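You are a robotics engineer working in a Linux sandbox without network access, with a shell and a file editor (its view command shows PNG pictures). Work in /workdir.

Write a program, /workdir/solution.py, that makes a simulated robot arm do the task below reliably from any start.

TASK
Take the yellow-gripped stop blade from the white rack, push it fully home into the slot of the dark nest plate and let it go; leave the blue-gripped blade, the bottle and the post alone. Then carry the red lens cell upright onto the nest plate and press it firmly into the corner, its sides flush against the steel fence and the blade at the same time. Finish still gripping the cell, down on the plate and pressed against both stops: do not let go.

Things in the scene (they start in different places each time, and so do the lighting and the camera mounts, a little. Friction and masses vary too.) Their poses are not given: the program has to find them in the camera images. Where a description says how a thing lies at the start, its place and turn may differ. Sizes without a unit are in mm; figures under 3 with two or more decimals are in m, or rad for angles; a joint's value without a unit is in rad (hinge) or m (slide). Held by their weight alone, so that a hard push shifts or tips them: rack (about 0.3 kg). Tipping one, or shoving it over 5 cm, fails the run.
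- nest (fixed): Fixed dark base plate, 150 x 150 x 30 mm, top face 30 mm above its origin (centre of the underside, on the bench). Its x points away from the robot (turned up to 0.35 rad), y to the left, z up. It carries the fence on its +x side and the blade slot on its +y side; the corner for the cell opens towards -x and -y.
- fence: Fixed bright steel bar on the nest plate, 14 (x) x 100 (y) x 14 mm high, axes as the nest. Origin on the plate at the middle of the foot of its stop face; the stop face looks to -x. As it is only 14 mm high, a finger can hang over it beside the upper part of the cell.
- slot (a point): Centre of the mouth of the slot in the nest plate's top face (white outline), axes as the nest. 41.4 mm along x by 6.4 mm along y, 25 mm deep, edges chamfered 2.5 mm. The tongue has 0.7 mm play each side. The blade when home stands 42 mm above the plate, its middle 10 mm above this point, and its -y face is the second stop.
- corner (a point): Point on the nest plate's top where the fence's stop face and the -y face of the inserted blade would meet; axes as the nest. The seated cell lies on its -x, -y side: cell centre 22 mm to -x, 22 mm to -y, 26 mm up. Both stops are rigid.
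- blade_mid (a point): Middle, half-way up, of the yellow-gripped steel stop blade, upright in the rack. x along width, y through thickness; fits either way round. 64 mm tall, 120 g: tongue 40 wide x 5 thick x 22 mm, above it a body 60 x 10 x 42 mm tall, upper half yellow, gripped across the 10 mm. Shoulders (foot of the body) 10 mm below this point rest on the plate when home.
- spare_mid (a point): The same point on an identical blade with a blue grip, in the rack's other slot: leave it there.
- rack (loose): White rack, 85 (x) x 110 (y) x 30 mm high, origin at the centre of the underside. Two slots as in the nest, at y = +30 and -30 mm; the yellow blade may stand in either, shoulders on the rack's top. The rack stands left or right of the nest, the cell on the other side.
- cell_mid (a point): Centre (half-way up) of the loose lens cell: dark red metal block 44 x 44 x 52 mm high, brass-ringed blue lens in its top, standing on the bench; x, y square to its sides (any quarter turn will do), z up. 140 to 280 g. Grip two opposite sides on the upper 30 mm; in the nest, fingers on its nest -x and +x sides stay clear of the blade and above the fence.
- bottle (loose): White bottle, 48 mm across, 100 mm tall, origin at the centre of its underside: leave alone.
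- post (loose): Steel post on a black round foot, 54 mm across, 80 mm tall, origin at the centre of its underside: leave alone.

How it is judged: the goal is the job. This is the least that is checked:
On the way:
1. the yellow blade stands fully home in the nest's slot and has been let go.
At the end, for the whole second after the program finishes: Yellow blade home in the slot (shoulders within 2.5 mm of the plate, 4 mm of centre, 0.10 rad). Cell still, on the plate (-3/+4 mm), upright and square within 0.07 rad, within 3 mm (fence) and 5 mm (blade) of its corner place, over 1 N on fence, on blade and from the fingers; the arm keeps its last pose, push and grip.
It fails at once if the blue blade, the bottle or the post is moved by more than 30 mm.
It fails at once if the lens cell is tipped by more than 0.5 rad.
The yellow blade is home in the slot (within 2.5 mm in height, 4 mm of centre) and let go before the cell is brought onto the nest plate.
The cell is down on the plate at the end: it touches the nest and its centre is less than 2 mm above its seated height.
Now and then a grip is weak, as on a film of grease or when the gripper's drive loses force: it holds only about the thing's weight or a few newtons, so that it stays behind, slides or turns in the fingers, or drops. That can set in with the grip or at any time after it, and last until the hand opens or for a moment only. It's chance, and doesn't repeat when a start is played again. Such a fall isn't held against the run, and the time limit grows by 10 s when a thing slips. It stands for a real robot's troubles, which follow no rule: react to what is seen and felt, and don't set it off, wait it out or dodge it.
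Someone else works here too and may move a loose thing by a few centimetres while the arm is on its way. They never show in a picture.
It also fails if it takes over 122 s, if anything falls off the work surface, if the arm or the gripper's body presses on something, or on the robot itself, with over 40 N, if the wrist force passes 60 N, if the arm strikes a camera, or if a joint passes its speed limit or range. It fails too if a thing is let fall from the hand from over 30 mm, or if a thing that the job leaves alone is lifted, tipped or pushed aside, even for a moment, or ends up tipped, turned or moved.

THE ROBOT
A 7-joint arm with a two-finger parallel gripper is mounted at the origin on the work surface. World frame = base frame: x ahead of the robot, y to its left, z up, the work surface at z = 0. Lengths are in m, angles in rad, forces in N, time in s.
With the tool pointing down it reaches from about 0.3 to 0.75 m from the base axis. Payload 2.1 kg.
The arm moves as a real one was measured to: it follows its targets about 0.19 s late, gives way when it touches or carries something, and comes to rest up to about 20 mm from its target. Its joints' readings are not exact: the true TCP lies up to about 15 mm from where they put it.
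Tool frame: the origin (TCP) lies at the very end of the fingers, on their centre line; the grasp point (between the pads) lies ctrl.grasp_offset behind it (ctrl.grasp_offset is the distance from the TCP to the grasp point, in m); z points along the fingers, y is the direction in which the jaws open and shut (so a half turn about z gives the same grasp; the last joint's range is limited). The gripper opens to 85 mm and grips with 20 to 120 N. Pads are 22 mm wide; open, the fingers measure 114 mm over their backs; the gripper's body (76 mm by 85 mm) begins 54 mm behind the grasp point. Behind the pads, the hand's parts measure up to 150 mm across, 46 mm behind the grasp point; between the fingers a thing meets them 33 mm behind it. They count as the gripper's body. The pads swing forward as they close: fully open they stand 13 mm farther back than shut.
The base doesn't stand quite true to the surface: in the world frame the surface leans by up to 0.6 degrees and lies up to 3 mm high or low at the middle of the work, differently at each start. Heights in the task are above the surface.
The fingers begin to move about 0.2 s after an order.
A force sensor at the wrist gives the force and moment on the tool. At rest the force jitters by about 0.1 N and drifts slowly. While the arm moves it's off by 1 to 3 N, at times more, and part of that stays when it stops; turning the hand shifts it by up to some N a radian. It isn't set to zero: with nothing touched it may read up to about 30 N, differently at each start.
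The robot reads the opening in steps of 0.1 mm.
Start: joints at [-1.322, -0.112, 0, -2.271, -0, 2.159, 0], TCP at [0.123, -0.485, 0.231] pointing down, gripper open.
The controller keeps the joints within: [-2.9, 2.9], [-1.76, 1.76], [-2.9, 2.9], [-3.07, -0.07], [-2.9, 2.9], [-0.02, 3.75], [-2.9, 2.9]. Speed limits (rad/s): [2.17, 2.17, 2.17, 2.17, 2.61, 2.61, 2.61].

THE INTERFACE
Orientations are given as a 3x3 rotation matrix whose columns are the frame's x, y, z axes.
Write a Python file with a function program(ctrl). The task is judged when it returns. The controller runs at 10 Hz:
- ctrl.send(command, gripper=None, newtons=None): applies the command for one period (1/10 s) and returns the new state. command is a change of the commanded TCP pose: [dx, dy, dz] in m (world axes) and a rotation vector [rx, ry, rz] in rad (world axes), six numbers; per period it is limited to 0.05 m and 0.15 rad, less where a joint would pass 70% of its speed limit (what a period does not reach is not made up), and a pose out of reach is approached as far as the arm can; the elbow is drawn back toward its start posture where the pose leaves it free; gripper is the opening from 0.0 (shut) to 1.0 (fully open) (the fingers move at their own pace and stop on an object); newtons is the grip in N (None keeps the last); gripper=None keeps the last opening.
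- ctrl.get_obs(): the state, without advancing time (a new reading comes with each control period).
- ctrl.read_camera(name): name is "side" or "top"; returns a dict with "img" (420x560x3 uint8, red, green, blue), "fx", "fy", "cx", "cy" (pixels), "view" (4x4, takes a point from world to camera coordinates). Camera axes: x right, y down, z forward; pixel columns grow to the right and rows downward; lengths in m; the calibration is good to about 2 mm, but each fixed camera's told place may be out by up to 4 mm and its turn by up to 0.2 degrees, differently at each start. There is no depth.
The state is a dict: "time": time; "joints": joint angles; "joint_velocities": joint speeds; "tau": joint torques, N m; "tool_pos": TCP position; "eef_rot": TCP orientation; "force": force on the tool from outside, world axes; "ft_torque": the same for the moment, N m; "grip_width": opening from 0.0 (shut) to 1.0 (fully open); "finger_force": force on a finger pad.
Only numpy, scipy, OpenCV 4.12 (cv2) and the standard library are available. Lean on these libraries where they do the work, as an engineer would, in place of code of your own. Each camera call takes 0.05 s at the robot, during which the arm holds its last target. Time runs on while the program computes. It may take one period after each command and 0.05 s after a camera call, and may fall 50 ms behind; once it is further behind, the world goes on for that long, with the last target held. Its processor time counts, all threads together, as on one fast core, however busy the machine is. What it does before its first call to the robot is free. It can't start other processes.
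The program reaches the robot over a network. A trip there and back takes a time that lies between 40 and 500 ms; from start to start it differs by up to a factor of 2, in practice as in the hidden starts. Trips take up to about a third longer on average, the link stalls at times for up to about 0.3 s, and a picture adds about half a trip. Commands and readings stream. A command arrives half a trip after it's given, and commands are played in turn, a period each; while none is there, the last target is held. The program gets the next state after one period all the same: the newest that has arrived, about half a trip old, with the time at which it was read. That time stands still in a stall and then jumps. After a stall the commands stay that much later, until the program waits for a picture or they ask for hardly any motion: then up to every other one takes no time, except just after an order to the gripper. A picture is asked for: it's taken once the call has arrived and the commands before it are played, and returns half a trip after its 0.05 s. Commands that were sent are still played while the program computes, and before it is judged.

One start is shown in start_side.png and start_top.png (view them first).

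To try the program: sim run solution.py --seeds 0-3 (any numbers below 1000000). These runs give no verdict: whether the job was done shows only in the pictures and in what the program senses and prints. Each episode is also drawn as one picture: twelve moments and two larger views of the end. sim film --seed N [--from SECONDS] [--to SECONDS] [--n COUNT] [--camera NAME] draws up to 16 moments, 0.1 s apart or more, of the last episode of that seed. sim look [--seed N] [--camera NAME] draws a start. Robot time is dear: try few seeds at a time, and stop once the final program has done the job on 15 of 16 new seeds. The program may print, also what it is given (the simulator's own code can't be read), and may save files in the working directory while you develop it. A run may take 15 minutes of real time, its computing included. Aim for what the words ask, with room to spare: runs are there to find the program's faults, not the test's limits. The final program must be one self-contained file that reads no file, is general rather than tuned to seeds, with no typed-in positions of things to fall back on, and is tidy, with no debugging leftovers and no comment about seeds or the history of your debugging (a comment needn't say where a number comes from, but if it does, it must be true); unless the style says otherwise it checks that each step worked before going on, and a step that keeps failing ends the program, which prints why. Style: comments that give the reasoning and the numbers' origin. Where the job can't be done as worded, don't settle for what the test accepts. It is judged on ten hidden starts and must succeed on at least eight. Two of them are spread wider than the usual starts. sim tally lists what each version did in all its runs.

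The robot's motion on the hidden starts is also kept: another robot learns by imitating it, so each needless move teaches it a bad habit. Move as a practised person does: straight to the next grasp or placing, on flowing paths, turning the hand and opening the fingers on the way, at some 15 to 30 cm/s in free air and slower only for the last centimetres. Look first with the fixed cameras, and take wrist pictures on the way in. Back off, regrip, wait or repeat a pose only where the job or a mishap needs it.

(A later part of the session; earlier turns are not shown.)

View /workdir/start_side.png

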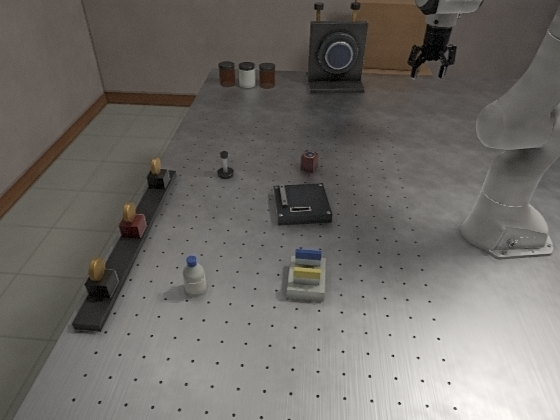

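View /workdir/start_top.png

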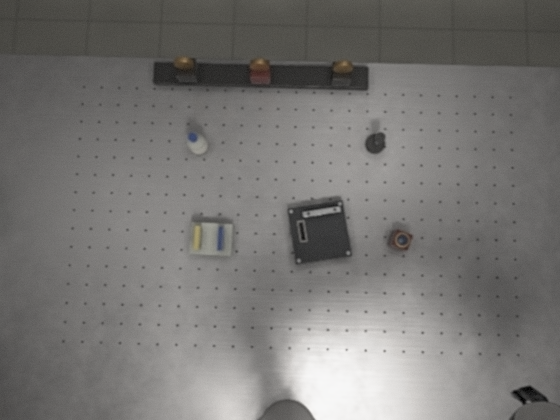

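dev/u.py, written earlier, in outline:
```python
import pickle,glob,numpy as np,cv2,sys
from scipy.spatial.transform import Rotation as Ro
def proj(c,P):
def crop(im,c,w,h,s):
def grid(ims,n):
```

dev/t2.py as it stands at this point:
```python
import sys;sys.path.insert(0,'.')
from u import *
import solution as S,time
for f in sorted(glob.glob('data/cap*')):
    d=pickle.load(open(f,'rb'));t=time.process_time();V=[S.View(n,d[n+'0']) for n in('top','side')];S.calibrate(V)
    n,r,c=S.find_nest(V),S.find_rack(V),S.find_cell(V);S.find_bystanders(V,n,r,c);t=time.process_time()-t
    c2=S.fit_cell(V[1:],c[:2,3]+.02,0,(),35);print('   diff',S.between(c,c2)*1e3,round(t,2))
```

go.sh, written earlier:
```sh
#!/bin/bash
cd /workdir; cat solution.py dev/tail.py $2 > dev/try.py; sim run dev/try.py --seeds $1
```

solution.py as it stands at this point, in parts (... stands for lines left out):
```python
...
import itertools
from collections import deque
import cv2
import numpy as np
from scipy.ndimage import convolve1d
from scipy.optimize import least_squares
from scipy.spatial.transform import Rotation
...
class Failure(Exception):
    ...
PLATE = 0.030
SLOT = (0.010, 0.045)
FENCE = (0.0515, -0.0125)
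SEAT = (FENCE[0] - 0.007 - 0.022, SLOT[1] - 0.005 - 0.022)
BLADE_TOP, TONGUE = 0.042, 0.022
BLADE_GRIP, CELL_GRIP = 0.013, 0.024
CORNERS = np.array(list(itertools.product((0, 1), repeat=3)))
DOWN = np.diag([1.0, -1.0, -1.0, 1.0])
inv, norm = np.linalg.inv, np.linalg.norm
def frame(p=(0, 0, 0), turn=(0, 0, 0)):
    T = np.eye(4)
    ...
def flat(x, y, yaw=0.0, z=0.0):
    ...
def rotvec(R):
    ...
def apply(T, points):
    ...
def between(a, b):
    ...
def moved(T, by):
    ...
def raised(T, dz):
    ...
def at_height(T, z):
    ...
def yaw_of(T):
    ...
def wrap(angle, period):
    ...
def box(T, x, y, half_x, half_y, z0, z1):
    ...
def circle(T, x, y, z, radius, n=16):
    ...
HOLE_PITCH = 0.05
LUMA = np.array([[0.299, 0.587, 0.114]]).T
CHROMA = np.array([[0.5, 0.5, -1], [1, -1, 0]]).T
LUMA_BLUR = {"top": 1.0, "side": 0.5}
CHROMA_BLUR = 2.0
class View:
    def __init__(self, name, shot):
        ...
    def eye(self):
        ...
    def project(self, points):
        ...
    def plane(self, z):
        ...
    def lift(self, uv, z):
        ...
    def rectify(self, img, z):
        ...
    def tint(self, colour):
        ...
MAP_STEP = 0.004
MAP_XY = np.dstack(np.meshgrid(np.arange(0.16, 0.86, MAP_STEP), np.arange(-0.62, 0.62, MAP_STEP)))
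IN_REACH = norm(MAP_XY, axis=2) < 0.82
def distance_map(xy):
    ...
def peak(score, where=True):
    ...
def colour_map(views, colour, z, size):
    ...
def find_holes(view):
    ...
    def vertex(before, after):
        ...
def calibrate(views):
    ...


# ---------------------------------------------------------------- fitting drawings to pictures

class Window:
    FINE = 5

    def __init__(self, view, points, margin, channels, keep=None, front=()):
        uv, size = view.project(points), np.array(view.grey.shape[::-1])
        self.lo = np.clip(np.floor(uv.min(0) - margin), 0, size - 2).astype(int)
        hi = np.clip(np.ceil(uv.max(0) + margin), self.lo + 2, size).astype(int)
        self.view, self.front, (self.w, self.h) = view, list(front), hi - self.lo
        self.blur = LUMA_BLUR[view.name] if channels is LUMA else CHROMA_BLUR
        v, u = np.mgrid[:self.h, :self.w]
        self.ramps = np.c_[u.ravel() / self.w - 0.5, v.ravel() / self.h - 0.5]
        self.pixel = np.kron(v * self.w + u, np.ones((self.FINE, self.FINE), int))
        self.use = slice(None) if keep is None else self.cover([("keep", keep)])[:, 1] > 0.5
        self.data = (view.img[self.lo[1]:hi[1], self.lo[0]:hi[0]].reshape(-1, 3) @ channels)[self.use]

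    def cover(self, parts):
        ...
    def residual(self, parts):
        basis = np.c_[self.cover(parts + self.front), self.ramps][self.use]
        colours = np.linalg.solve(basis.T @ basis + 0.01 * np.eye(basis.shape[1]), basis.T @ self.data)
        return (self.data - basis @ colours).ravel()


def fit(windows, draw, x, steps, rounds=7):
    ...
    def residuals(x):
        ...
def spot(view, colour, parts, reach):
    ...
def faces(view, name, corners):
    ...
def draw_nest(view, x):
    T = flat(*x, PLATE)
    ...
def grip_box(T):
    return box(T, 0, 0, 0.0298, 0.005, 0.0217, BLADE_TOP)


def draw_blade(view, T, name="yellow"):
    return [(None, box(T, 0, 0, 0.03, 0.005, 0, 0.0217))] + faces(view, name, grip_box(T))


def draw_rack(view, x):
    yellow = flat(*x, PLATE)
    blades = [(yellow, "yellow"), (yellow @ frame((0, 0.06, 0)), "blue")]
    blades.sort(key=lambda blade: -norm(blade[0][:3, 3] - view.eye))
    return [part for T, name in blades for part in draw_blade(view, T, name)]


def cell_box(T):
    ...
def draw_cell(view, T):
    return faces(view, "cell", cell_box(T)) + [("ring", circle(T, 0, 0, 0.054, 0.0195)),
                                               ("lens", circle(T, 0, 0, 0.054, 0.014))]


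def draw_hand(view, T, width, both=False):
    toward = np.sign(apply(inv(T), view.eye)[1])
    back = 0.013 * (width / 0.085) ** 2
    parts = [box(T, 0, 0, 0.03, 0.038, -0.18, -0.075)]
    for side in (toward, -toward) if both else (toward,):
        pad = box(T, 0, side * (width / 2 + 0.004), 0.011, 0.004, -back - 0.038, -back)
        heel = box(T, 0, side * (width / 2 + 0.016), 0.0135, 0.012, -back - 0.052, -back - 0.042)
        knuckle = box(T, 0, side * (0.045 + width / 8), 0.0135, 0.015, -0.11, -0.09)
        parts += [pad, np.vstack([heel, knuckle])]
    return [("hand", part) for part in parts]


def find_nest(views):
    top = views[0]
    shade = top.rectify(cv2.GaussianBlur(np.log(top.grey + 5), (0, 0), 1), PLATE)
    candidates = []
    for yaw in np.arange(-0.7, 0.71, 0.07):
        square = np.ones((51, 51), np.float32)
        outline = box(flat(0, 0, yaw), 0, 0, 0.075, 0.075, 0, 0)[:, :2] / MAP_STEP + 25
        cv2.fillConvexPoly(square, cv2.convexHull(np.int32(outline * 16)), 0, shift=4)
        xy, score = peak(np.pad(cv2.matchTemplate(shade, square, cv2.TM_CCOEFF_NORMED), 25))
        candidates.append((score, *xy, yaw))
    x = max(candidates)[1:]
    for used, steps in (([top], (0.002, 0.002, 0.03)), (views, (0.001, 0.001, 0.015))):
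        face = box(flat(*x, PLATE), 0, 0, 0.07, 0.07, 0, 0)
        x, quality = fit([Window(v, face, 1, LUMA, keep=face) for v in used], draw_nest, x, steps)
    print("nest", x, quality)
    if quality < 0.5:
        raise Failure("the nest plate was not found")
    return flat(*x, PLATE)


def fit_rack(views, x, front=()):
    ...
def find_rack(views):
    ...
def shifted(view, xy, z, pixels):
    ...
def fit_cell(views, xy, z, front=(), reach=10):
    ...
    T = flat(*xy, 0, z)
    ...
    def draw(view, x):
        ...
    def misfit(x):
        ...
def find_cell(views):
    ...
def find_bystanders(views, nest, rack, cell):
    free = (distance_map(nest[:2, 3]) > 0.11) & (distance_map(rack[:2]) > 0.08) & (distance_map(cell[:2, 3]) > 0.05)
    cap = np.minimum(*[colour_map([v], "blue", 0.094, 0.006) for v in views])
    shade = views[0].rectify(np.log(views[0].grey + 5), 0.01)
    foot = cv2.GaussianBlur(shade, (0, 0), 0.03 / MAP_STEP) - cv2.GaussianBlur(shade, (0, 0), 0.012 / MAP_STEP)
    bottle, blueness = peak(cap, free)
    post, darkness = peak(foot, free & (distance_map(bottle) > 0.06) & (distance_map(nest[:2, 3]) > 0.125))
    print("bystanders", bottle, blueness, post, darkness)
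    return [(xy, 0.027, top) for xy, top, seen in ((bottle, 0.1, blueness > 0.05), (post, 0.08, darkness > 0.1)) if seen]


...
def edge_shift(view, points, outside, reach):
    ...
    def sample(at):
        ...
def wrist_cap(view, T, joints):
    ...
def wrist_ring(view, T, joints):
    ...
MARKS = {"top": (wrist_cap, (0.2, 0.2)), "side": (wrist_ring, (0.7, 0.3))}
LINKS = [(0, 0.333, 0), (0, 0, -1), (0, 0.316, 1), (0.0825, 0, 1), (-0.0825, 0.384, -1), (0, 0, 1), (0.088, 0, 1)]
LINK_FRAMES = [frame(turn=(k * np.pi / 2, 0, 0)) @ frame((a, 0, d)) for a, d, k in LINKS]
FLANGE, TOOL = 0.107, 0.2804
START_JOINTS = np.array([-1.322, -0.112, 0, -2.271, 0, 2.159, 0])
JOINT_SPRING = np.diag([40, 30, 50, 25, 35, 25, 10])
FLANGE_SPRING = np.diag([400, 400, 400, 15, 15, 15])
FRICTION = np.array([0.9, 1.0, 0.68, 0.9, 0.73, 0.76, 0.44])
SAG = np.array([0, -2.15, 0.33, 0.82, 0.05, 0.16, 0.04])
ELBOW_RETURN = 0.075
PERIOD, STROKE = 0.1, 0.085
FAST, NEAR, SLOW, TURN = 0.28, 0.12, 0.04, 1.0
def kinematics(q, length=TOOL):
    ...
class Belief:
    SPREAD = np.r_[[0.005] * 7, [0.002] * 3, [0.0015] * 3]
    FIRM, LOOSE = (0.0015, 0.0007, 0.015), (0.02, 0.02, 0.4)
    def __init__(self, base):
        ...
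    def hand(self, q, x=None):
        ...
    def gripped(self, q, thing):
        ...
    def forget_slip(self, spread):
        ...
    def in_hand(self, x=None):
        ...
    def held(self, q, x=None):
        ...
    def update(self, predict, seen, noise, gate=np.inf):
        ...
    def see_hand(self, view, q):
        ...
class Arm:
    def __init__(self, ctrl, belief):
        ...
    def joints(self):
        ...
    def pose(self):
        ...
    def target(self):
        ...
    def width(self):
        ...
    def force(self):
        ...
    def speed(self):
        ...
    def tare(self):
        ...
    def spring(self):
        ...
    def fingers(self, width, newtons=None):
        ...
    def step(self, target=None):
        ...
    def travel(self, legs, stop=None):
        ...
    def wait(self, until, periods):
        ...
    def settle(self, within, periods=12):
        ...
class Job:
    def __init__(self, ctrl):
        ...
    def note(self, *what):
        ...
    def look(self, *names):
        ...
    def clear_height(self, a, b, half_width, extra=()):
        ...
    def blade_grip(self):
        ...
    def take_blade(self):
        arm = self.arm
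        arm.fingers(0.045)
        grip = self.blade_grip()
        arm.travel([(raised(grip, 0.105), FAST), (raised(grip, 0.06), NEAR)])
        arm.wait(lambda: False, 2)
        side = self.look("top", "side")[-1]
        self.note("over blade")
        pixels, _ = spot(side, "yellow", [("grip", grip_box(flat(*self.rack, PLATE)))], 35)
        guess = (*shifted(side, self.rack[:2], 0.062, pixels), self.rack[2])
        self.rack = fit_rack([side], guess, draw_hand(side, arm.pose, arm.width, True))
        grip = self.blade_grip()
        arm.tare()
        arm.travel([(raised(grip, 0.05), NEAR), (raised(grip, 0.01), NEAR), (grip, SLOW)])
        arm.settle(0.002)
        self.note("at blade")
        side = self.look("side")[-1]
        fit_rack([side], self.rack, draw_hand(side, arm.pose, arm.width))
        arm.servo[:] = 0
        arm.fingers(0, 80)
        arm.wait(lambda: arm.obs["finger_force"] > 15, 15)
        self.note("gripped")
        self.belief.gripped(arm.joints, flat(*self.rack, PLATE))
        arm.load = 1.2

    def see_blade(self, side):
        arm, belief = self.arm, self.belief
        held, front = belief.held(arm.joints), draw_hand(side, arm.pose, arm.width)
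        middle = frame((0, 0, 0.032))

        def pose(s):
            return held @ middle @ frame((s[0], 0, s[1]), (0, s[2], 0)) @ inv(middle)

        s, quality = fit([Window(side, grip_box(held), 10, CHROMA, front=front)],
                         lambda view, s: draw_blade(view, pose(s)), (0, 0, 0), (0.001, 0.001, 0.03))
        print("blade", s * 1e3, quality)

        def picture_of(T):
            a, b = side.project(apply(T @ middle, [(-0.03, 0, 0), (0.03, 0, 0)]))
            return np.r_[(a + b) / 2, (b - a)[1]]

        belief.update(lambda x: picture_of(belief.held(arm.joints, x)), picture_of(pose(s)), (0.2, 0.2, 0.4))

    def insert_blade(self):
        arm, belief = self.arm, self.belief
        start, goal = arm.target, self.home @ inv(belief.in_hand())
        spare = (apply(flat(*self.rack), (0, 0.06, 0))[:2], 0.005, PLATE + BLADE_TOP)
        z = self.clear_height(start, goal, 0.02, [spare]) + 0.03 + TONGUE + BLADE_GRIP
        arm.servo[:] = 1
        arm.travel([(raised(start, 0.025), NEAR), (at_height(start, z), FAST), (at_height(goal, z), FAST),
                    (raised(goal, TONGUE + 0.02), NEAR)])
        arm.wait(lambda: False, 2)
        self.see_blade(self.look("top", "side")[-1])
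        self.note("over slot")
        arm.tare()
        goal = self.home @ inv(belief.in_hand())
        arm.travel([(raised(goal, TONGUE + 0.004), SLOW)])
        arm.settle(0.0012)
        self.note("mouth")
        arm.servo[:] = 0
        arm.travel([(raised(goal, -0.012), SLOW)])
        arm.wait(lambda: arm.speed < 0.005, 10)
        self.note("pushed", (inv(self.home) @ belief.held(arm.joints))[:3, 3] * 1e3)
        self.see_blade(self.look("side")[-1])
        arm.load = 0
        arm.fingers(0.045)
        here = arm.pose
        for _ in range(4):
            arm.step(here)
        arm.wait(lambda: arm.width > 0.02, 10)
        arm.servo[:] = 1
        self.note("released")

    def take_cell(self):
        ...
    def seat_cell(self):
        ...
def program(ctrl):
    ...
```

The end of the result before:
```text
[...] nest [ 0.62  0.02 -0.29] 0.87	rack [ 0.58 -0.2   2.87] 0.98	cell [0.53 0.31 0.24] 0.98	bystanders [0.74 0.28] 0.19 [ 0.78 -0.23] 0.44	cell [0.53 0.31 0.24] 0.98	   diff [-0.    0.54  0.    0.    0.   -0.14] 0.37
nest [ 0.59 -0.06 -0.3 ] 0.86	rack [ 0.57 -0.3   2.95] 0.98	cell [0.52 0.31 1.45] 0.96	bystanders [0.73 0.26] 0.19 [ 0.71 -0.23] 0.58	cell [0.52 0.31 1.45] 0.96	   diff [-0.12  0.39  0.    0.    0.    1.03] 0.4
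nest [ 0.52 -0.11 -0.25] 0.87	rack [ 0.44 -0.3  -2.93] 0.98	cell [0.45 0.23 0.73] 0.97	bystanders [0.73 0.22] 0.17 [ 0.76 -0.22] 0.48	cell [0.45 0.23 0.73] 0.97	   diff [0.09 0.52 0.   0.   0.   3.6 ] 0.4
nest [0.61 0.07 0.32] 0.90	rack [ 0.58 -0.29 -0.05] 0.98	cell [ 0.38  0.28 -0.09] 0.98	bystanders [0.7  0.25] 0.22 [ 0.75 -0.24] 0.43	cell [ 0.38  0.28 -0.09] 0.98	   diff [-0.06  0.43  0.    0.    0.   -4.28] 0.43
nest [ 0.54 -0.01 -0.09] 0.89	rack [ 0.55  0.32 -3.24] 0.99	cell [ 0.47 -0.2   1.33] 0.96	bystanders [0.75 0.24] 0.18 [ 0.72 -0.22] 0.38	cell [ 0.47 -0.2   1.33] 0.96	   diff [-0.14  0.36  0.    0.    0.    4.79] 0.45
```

```bash
cd /workdir; cat > dev/t3.py <<'E'
import sys;sys.path.insert(0,'.')
from u import *
import solution as S,time,io,contextlib
ims=[]
def ov(v,c,T,s=9):
    ctr=v.project(T[:3,3]+[0,0,.026]);im=crop((v.img*110/v.grey[int(ctr[1])-15:int(ctr[1])+15,int(ctr[0])-15:int(ctr[0])+15].mean()).clip(0,255).astype(np.uint8),ctr,36,36,s)
    for t,col in zip(c,((0,255,0),(255,255,0))):
        for _,p in S.draw_cell(v,t): cv2.polylines(im,[cv2.convexHull(np.int32((v.project(p)-ctr)*s+18*s))],True,col)
    return im
for f in sorted(glob.glob('data/cap*')):
    d=pickle.load(open(f,'rb'));V=[S.View(n,d[n+'0']) for n in('top','side')];S.calibrate(V)
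    c=S.find_cell(V);c2=S.fit_cell(V[1:],c[:2,3]+.02,0,(),35)
    if c[1,3]<0: ims+=[ov(v,[c,c2],c) for v in V]
cv2.imwrite('pics/z.png',grid(ims,6))
E
OMP_NUM_THREADS=1 python3 dev/t3.py >/dev/null
```

View /workdir/pics/z.png

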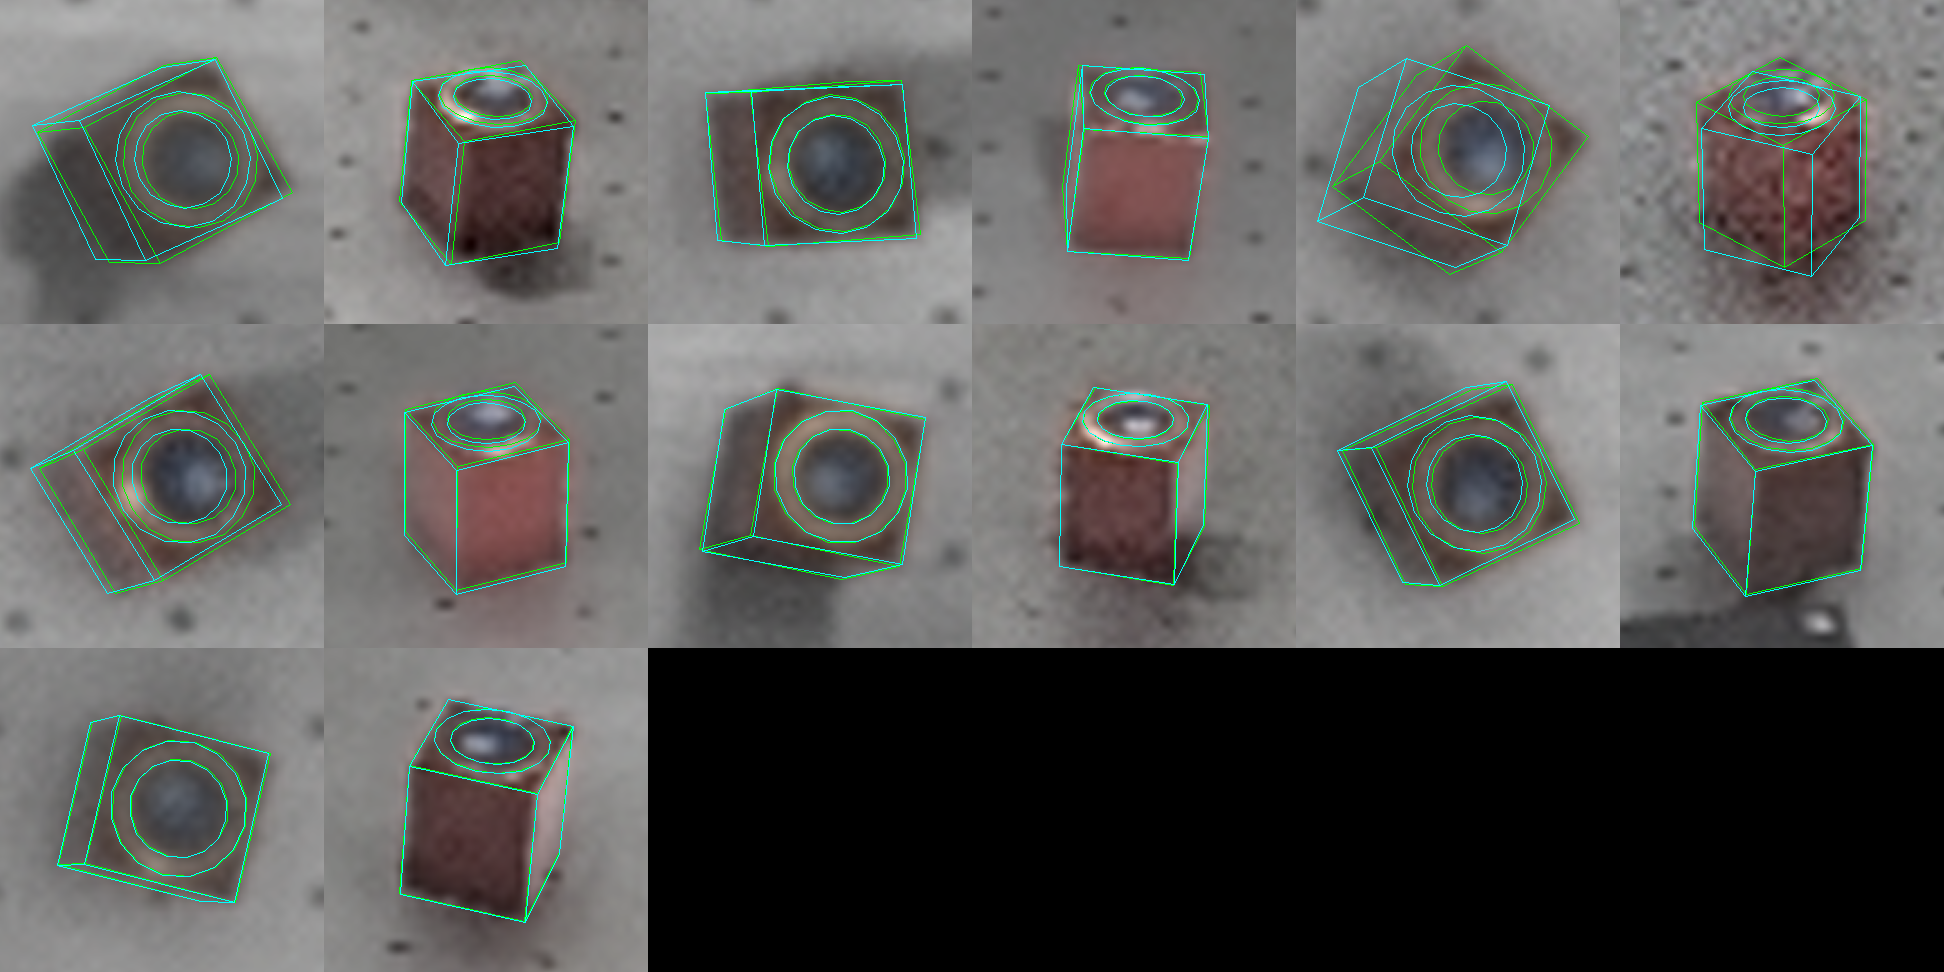

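```bash
cd /workdir; python3 - <<'E'
s=open('solution.py').read()
s=s.replace('''    return faces(view, "cell", cell_box(T)) + [("ring", circle(T, 0, 0, 0.054, 0.0195)),
                                               ("lens", circle(T, 0, 0, 0.054, 0.014))]''','''    mirrored = [(depth, box(T, 0, 0, 0.022, 0.022, -depth, 0)) for depth in (0.025, 0.01)]
    lens = [("ring", circle(T, 0, 0, 0.054, 0.0195)), ("lens", circle(T, 0, 0, 0.054, 0.014))]
    return mirrored + faces(view, "cell", cell_box(T)) + lens''')
s=s.replace("keep=None, front=()):","keep=None, front=(), soften=0.0):")
s=s.replace('''        self.data = (view.img[self.lo[1]:hi[1], self.lo[0]:hi[0]].reshape(-1, 3) @ channels)[self.use]''','''        patch = view.img[self.lo[1]:hi[1], self.lo[0]:hi[0]]
        if soften:
            patch, self.blur = cv2.GaussianBlur(patch, (0, 0), soften), np.hypot(self.blur, soften)
        self.data = (patch.reshape(-1, 3) @ channels)[self.use]''')
s=s.replace('''    for used, steps in (([top], (0.002, 0.002, 0.03)), (views, (0.001, 0.001, 0.015))):
        face = box(flat(*x, PLATE), 0, 0, 0.07, 0.07, 0, 0)
        x, quality = fit([Window(v, face, 1, LUMA, keep=face) for v in used], draw_nest, x, steps)''','''    for half, soften, step in ((0.06, 1.5, 0.003), (0.07, 0, 0.001)):
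        face = box(flat(*x, PLATE), 0, 0, half, half, 0, 0)
        windows = [Window(v, face, 3, LUMA, keep=face, soften=soften) for v in views]
        x, quality = fit(windows, draw_nest, x, (step, step, 15 * step))''')
s=s.replace('''cap = np.minimum(*[colour_map([v], "blue", 0.094, 0.006) for v in views])''','''cap = colour_map(views, "blue", 0.094, 0.006)''')
open('solution.py','w').write(s)
E
OMP_NUM_THREADS=1 python3 dev/t2.py | paste - - - - - - | sed -E 's/([0-9]\.[0-9]{2})[0-9]+/\1/g'; dev/go.sh 0
```

```text
nest [0.48 0.04 0.06] 0.86	rack [ 0.48 -0.27 -0.19] 0.96	cell [0.4  0.35 1.2 ] 0.98	bystanders [0.78 0.24] 0.21 [ 0.75 -0.21] 0.44	cell [0.4  0.35 1.2 ] 0.98	   diff [-0.05  0.25  0.    0.    0.   -3.71] 0.56
nest [ 0.5  -0.01 -0.32] 0.92	rack [0.46 0.25 3.04] 0.99	cell [ 0.45 -0.31  0.5 ] 0.97	bystanders [0.74 0.23] 0.18 [ 0.78 -0.26] 0.45	cell [ 0.45 -0.31  0.44] 0.96	   diff [  0.08   1.96   0.     0.     0.   -60.74] 0.51
nest [ 0.65 -0.09  0.19] 0.86	rack [ 0.6   0.25 -2.89] 0.99	cell [ 0.4  -0.3   0.06] 0.99	bystanders [0.78 0.23] 0.23 [ 0.78 -0.23] 0.45	cell [ 0.4  -0.3   0.04] 0.99	   diff [ -0.43  -0.17   0.     0.     0.   -21.59] 0.43
nest [ 0.62 -0.02 -0.34] 0.91	rack [0.57 0.31 2.92] 0.98	cell [ 0.59 -0.34  0.9 ] 0.96	bystanders [0.7 0.2] 0.25 [ 0.72 -0.24] 0.47	cell [ 0.59 -0.34  0.73] 0.96	   diff [   0.13    0.88    0.      0.      0.   -173.88] 0.44
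nest [ 0.55 -0.04 -0.15] 0.83	rack [ 0.44  0.17 -0.28] 0.96	cell [ 0.54 -0.29  0.52] 0.99	bystanders [0.75 0.25] 0.25 [ 0.73 -0.26] 0.45	cell [ 0.54 -0.29  0.52] 0.98	   diff [0.04 1.21 0.   0.   0.   1.89] 0.5
nest [0.63 0.09 0.25] 0.88	rack [0.59 0.35 0.14] 0.97	cell [ 0.57 -0.35 -0.19] 0.97	bystanders [0.73 0.26] 0.19 [ 0.73 -0.27] 0.72	cell [ 0.57 -0.35  1.38] 0.98	   diff [   0.08   -0.56    0.      0.      0.   1573.25] 0.57
nest [ 0.5  -0.06  0.2 ] 0.87	rack [ 0.51  0.2  -3.23] 0.96	cell [ 0.46 -0.22  0.46] 0.96	bystanders [0.76 0.19] 0.20 [ 0.69 -0.2 ] 0.54	cell [ 0.46 -0.22  0.47] 0.96	   diff [0.47 0.87 0.   0.   0.   7.34] 0.42
nest [ 0.6  -0.04 -0.2 ] 0.88	rack [ 0.58 -0.32 -2.95] 0.98	cell [0.37 0.37 0.92] 0.98	bystanders [0.75 0.25] 0.24 [ 0.71 -0.2 ] 0.55	cell [0.37 0.37 0.92] 0.97	   diff [ 0.05  0.3   0.    0.    0.   -3.36] 0.56
nest [ 0.62 -0.01 -0.34] 0.86	rack [ 0.57 -0.21 -3.01] 0.99	cell [0.54 0.39 0.58] 0.98	bystanders [0.72 0.25] 0.25 [ 0.74 -0.21] 0.51	cell [0.54 0.39 0.58] 0.98	   diff [0.05 0.26 0.   0.   0.   1.5 ] 0.43
nest [ 0.46 -0.05 -0.23] 0.86	rack [ 0.48 -0.31  2.91] 0.98	cell [0.38 0.37 1.21] 0.97	bystanders [0.77 0.25] 0.22 [ 0.73 -0.19] 0.55	cell [0.38 0.37 1.21] 0.97	   diff [-0.02  0.26  0.    0.    0.   -0.38] 0.5
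nest [ 0.59  0.04 -0.17] 0.89	rack [ 0.58 -0.2   2.83] 0.97	cell [0.53 0.26 0.78] 0.98	bystanders [0.78 0.26] 0.04 [ 0.78 -0.26] 0.41	cell [0.53 0.26 0.78] 0.98	   diff [-0.    0.29  0.    0.    0.   -3.88] 0.36
nest [ 0.62  0.02 -0.29] 0.87	rack [ 0.58 -0.2   2.87] 0.98	cell [0.53 0.31 0.24] 0.99	bystanders [0.74 0.29] 0.24 [ 0.78 -0.23] 0.44	cell [0.53 0.31 0.24] 0.99	   diff [-0.01  0.46  0.    0.    0.   -0.12] 0.46
nest [ 0.59 -0.06 -0.3 ] 0.86	rack [ 0.57 -0.3   2.95] 0.98	cell [ 0.52  0.31 -0.12] 0.97	bystanders [0.73 0.26] 0.22 [ 0.71 -0.23] 0.58	cell [0.52 0.31 1.45] 0.96	   diff [  -0.16    0.25    0.      0.      0.   1576.76] 0.51
nest [ 0.52 -0.11 -0.25] 0.87	rack [ 0.44 -0.3  -2.93] 0.98	cell [0.45 0.23 0.73] 0.98	bystanders [0.73 0.22] 0.20 [ 0.76 -0.22] 0.48	cell [0.45 0.23 0.73] 0.98	   diff [0.08 0.45 0.   0.   0.   2.31] 0.5
nest [0.61 0.07 0.32] 0.90	rack [ 0.58 -0.29 -0.05] 0.98	cell [ 0.38  0.28 -0.09] 0.98	bystanders [0.69 0.25] 0.26 [ 0.75 -0.24] 0.43	cell [ 0.38  0.28 -0.09] 0.99	   diff [-0.04  0.38  0.    0.    0.   -4.28] 0.48
nest [ 0.54 -0.01 -0.09] 0.89	rack [ 0.55  0.32 -3.24] 0.99	cell [ 0.47 -0.2   1.32] 0.97	bystanders [0.75 0.24] 0.23 [ 0.72 -0.22] 0.38	cell [ 0.47 -0.2   1.32] 0.97	   diff [-0.18 -0.21  0.    0.    0.   -2.43] 0.58
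seed 0: ran (31.32 s, 0.39 s of it while the program computed)
  peaks (forces smoothed over 0.04 s; joint_speed as a share of its limit): {'wrist_N': 17.67, 'joint_speed': 0.37}
  printed:
    nest [ 0.615 -0.01  -0.341] 0.860839545945701
    rack [ 0.568 -0.211 -3.009] 0.992630029703405
    cell [0.542 0.392 0.582] 0.9847281907106203
    bystanders [0.716 0.248] 0.25416902 [ 0.74  -0.208] 0.5199821
      update [-0.503  0.413] 0.4
      update [-0.494  0.924] 1.0
    5.0 over blade err [ 1.2 -0.3 -0.8  2.3  0.1  0.7] F [-1.3 -0.6 -0.4] w 45.0 0.0
    rack [ 0.567 -0.211 -3.023] 0.9838228642845372
    6.8 at blade err [-1.3  0.6 -0.9  3.4  2.7  0.8] F [-0.6 -0.1  0.2] w 45.0 0.0
      update [-0.061  0.036] 0.1
    rack [ 0.566 -0.213 -3.017] 0.8574602719961537
    8.0 gripped err [ 1.3 -1.9  0.6  0.3 -1.9 -1. ] F [-0.4  1.2  1.4] w 8.9 74.0
      update [-0.291 -0.279] 1.0
      update [-0.56   0.065] 0.7
    blade [-4.43  -3.602 19.35 ] 0.9858060308398832
      update [1.543 1.615 0.34 ] 3.5
    11.2 over slot err [ 0.9  1.2 -1.2 -0.2  0.5  3.1] F [-0.3  0.9 -1.2] w 8.9 79.2
    12.7 mouth err [-0.6 -0.6 -0.7 -0.9  2.1 -0.2] F [ 0.2 -0.7  0.1] w 8.9 79.2
    14.3 pushed [ 2.891  1.287 20.   ] err [  3.    0.2  32.1   1.3 -10.7  -0.7] F [-3.4 -1.  15.6] w 8.9 81.4
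      update [-0.356 -0.03 ] 0.5
    blade [1.111 0.036 2.382] 0.9858910379771342
      update [-0.375 -0.136  0.049] 1.4
    15.4 released err [-0.1 -0.2  0.4  3.   0.5 -0.4] F [-0.1 -1.1  1.2] w 25.8 0.0
      update [ 0.667 -0.027] 1.5
      update [ 0.144 -0.127] 0.3
    19.0 over cell err [-0.9  0.9 -0.7 -0.4  0.8  2.3] F [0.7 0.2 1.4] w 70.0 0.0
    cell [0.542 0.392 0.579] 0.9790920762202323
    20.7 at cell err [ 0.5 -1.7 -0.5 -0.2  3.1 -1. ] F [ 1.1 -0.6  1.3] w 70.0 0.0
      update [ 0.122 -0.039] 0.2
    21.8 gripped err [ 1.5 -0.7  0.2 -0.1 -1.  -0.1] F [1.7 0.2 1.5] w 42.7 83.7
    25.2 landing err [-1.8 -0.4  9.1  1.3  3.2  1. ] F [ 0.1 -0.  -0.4] w 42.7 84.2
    25.5 landed [14.303  9.774  0.643] err [-0.3 -0.2  3.6  2.2  0.2  0. ] F [-0.1 -0.   2.2] w 42.7 84.3
    27.4 press [25.156 20.911  0.627] [-0.089 -1.063  4.502] err [ 0.9  0.6  3.6  1.6 -1.7 -0.3] F [-0.4 -1.   4.5] w 42.7 84.7
    28.3 press [26.361 43.637  0.975] [-2.148 -1.073  5.154] err [  9.4  21.2   3.9  18.3 -11.2   3.7] F [-2.4 -0.3  5.2] w 42.7 84.7
    29.2 press [26.962 43.697  0.814] [-7.998 -0.715  7.375] err [ 10.   21.4   3.8   6.3 -11.5  -3.2] F [-7.8  2.   7.4] w 42.7 84.9
      update [0.253 0.29 ] 0.9
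    KEY 14670c23
seed 0 drawn, picture: /workdir/pics/film_19_0.png
1 run
```

```bash
cd /workdir; cat > dev/pv.py <<'E'
import sys;sys.path.insert(0,'.')
from u import *
import solution as S,io,contextlib
def load(key):
    L=pickle.load(open(glob.glob('data/run_%s*.pkl'%key)[0],'rb'))
    V=[S.View(n,r) for n,r,_,_ in L['pics'][:2]];B=S.Belief(S.calibrate(V));return L,V,B
if __name__=='__main__':
  ims=[]
  for key in sys.argv[1:]:
    L,V,B=load(key)
    for n,r,o,k in L['pics'][2:]:
        if n=='top':continue
        v=S.View(n,r);v.pose=V[1].pose;st=L['steps'][min(k,len(L['steps'])-1)];B.x=st['x'];T=B.hand(o['joints']);s=6
        ctr=v.project(T[:3,3]+[0,0,.0]);im=crop((v.img*min(2,120/v.grey.mean())).clip(0,255).astype(np.uint8),ctr,66,76,s)
        for _,p in S.draw_hand(v,T,o['grip_width']*.085,True): cv2.polylines(im,[cv2.convexHull(np.int32((v.project(p)-ctr)*s+[33*s,38*s]))],True,(0,255,0))
        cv2.putText(im,'%s %.1f'%(key,o['time']),(5,15),0,.5,(0,0,255));ims.append(im)
  cv2.imwrite('pics/z.png',grid(ims,min(5,len(ims))))
E
python3 dev/pv.py 1467
```

View /workdir/pics/z.png

View /workdir/pics/film_19_0.png

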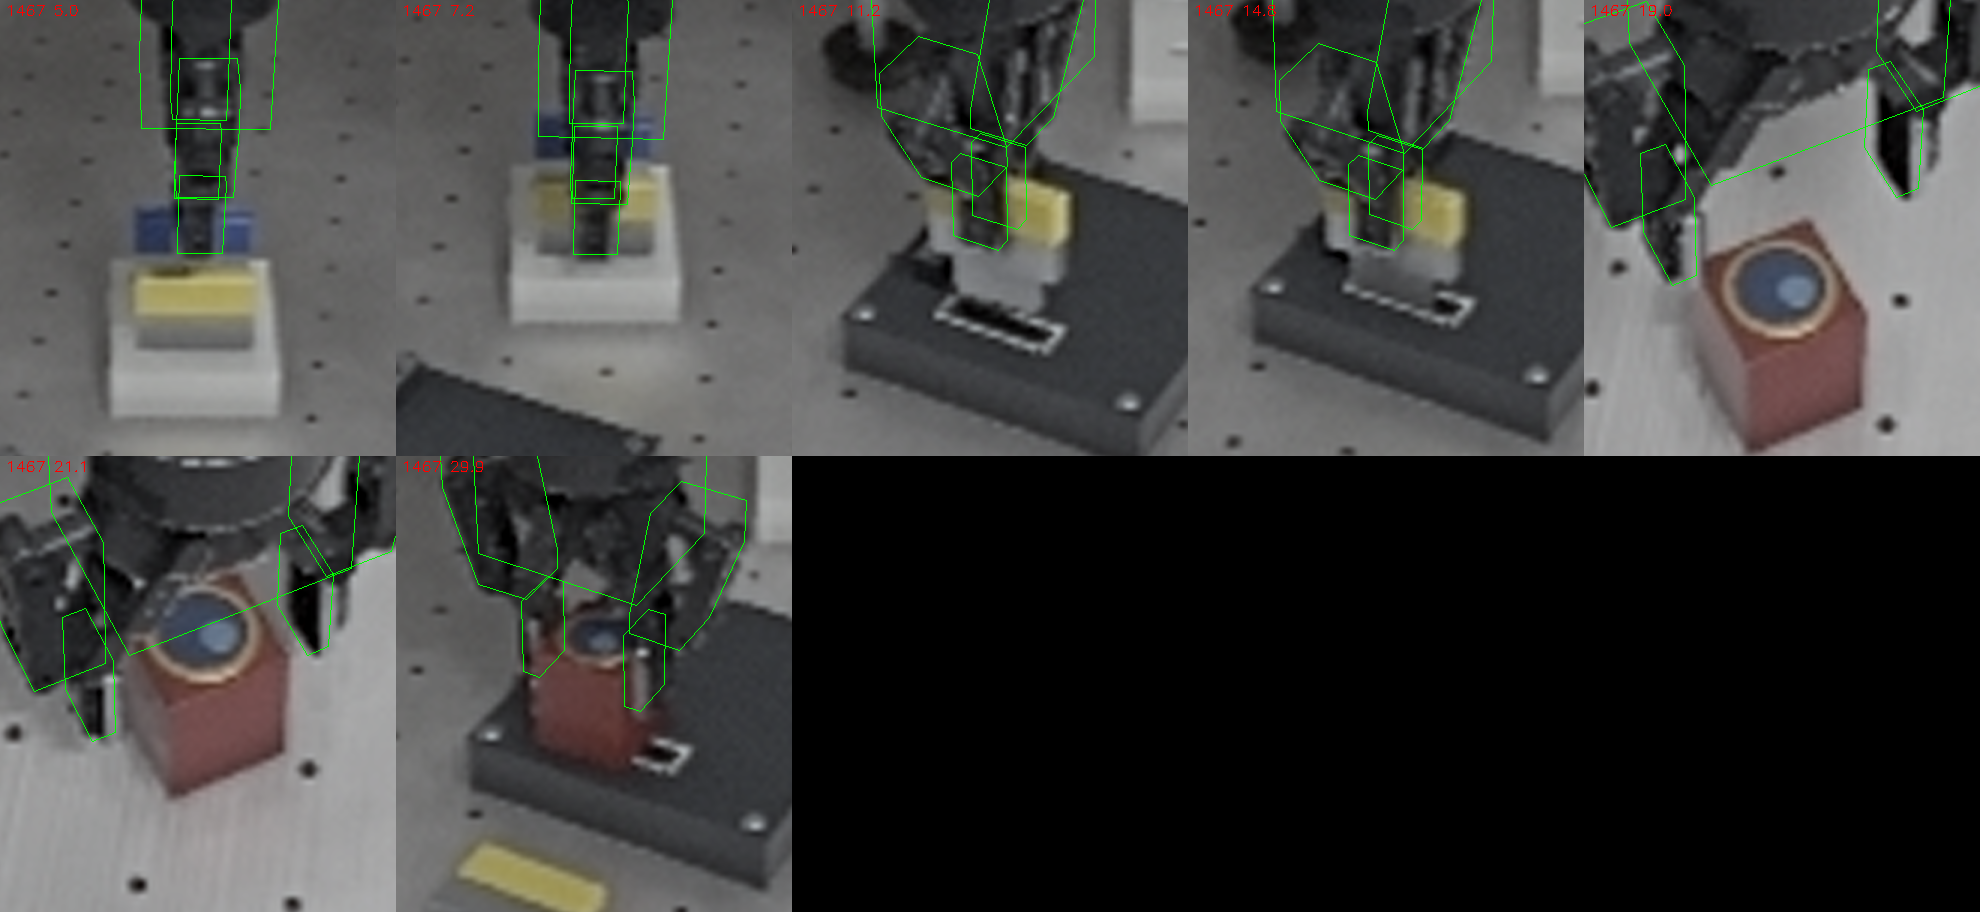

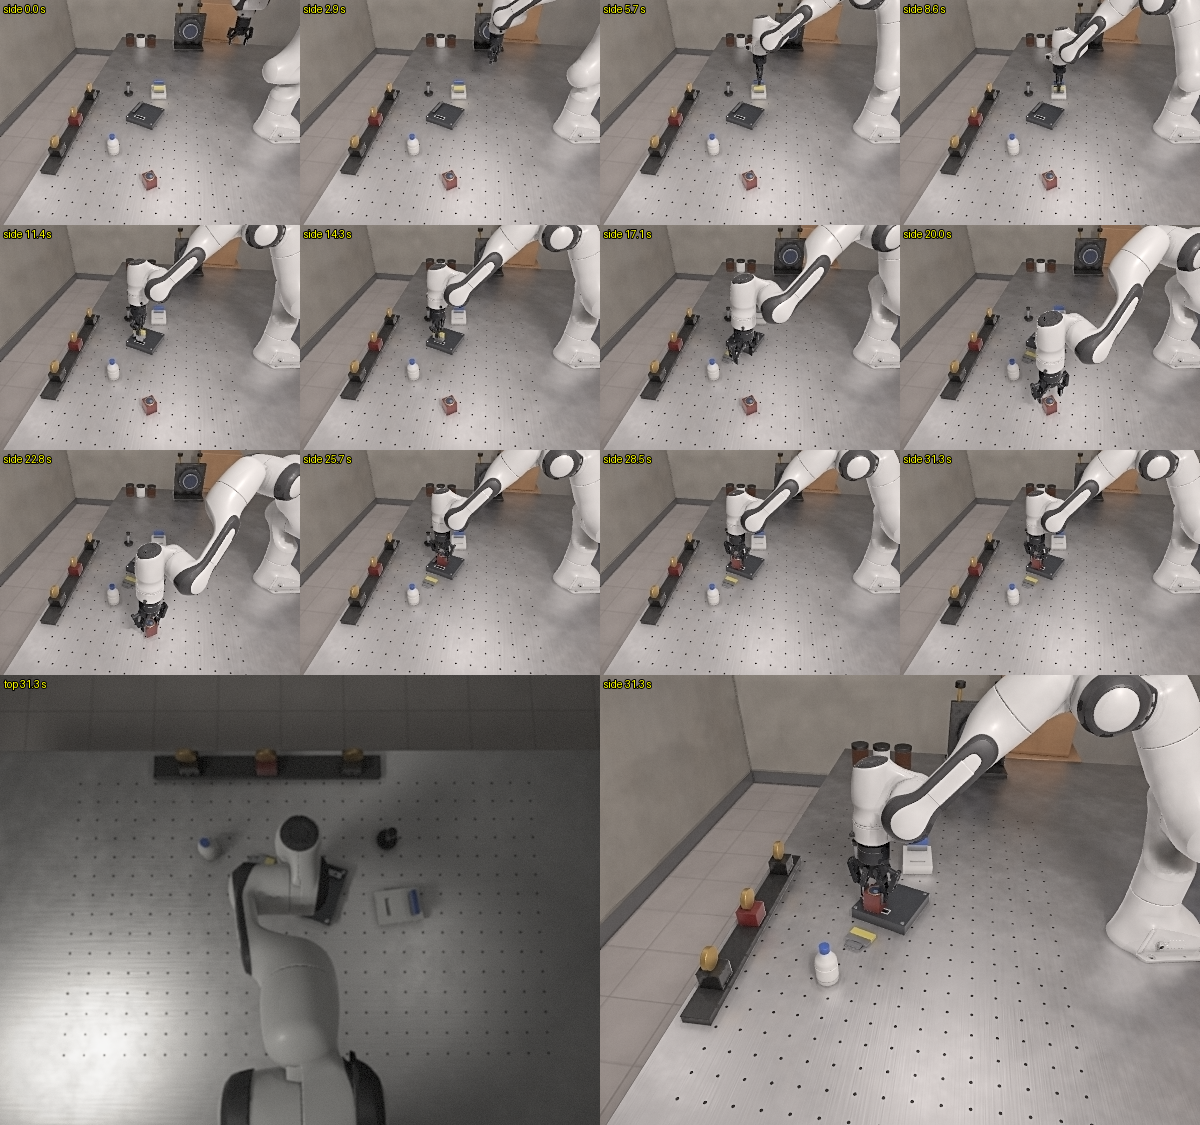

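```bash
cd /workdir; python3 - <<'E'
s=open('solution.py').read()
s=s.replace("keep=None, front=(), soften=0.0):","keep=None, front=(), back=(), soften=0.0):")
s=s.replace("self.view, self.front, (self.w, self.h) = view, list(front), hi - self.lo","self.view, self.front, self.back, (self.w, self.h) = view, list(front), list(back), hi - self.lo")
s=s.replace('''        self.use = slice(None) if keep is None else self.cover([("keep", keep)])[:, 1] > 0.5
''','''        self.use = np.ones(self.w * self.h, bool) if keep is None else self.cover([("keep", keep)])[:, 1] > 0.5
        if front and channels is LUMA:
            hidden = 1 - self.cover(self.front)[:, 0].reshape(self.h, self.w)
            self.use &= cv2.dilate(hidden, np.ones((3, 3))).ravel() < 0.5
''')
s=s.replace("self.cover(parts + self.front)","self.cover(self.back + parts + self.front)")
s=s.replace('''    parts = [box(T, 0, 0, 0.03, 0.038, -0.18, -0.075)]
''','''    parts = [np.vstack([circle(T, 0, 0, z, 0.036) for z in (-0.18, -0.115)]), box(T, 0, 0, 0.019, 0.036, -0.115, -0.075)]
''')
s=s.replace('''def draw_rack(''','''def draw_blade_strips(view, T):
    parts = []
    for name, half_x, half_y, z0, z1, strips in (("tongue", 0.02, 0.0025, -TONGUE, 0, 2), ("body", 0.03, 0.005, 0, 0.0217, 4),
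                                                 ("grip", 0.03, 0.005, 0.0217, BLADE_TOP, 4)):
        parts += faces(view, name, box(T, 0, 0, half_x, half_y, z0, z1))
        y, half = half_y * np.sign(apply(inv(T), view.eye)[1]), half_x / strips
        parts += [((name, i), box(T, (2 * i + 1) * half - half_x, y, half, 0, z0, z1)) for i in range(1, strips)]
    return parts


def draw_rack(''')
a=s.index("        s, quality = fit([Window(side, grip_box(held)");b=s.index("        def picture_of")
s=s[:a]+'''        outline = box(held, 0, 0, 0.03, 0.005, -TONGUE, BLADE_TOP)
        nest = faces(side, "plate", box(self.nest, 0, 0, 0.075, 0.075, -PLATE, 0))
        nest += draw_nest(side, (*self.nest[:2, 3], yaw_of(self.nest)))
        s = 0, 0, 0
        for soften in (1.0, 0):
            window = Window(side, outline, 4, LUMA, front=front, back=nest, soften=soften)
            s, quality = fit([window], lambda view, s: draw_blade_strips(view, pose(s)), s, (0.001, 0.001, 0.03))
            print("blade", s * 1e3, quality)
        self.dbg = window, draw_blade_strips(side, pose(s))

'''+s[b:]
s=s.replace('''        self.see_blade(self.look("side")[-1])
        arm.load = 0''','''        self.look("side")
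        if belief.held(arm.joints)[2, 3] > PLATE + 0.004:
            raise Failure("miss")
        arm.load = 0''')
open('solution.py','w').write(s)
E
cat > dev/bv.py <<'E'
from pv import *
import types
ims=[]
for key in sys.argv[1:]:
    L,V,B=load(key);nest=S.find_nest(V)
    for n,r,o,k in L['pics'][2:]:
        if n=='top' or not .004<o['grip_width']*.085<.013:continue
        v=S.View(n,r);v.pose=V[1].pose;st=L['steps'][k-1];B.x=st['x'].copy();B.grasp=st['grasp']
        if B.held(o['joints'])[2,3]<.04:continue
        J=S.Job.__new__(S.Job);J.nest=nest;J.belief=B;J.arm=types.SimpleNamespace(joints=o['joints'],pose=B.hand(o['joints']),width=o['grip_width']*.085)
        J.see_blade(v);w,parts=J.dbg
        g=v.grey[w.lo[1]:w.lo[1]+w.h,w.lo[0]:w.lo[0]+w.w];m=np.zeros(w.h*w.w);m[w.use]=w.data.ravel()-w.residual(parts)
        for z in(g,m.reshape(w.h,w.w)):ims.append(cv2.resize((z*250/g.max()).clip(0,255).astype(np.uint8),(320,320),interpolation=cv2.INTER_NEAREST))
cv2.imwrite('pics/z.png',grid(ims,min(6,len(ims))))
E
python3 dev/bv.py 1467
```

View /workdir/pics/z.png

```text
nest [ 0.62 -0.01 -0.34] 0.860839545945701
blade [ -1.99  -2.74 -19.52] 0.8897580824130631
blade [ -2.06  -3.13 -22.09] 0.8064722111664825
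  update [ 0.72  1.21 -0.43] 1.3
blade [ 2.79 -0.31 22.99] 0.9724632490160285
blade [ 2.94 -0.32 16.58] 0.913705232684853
  update [-0.99 -0.23  0.32] 3.6
```

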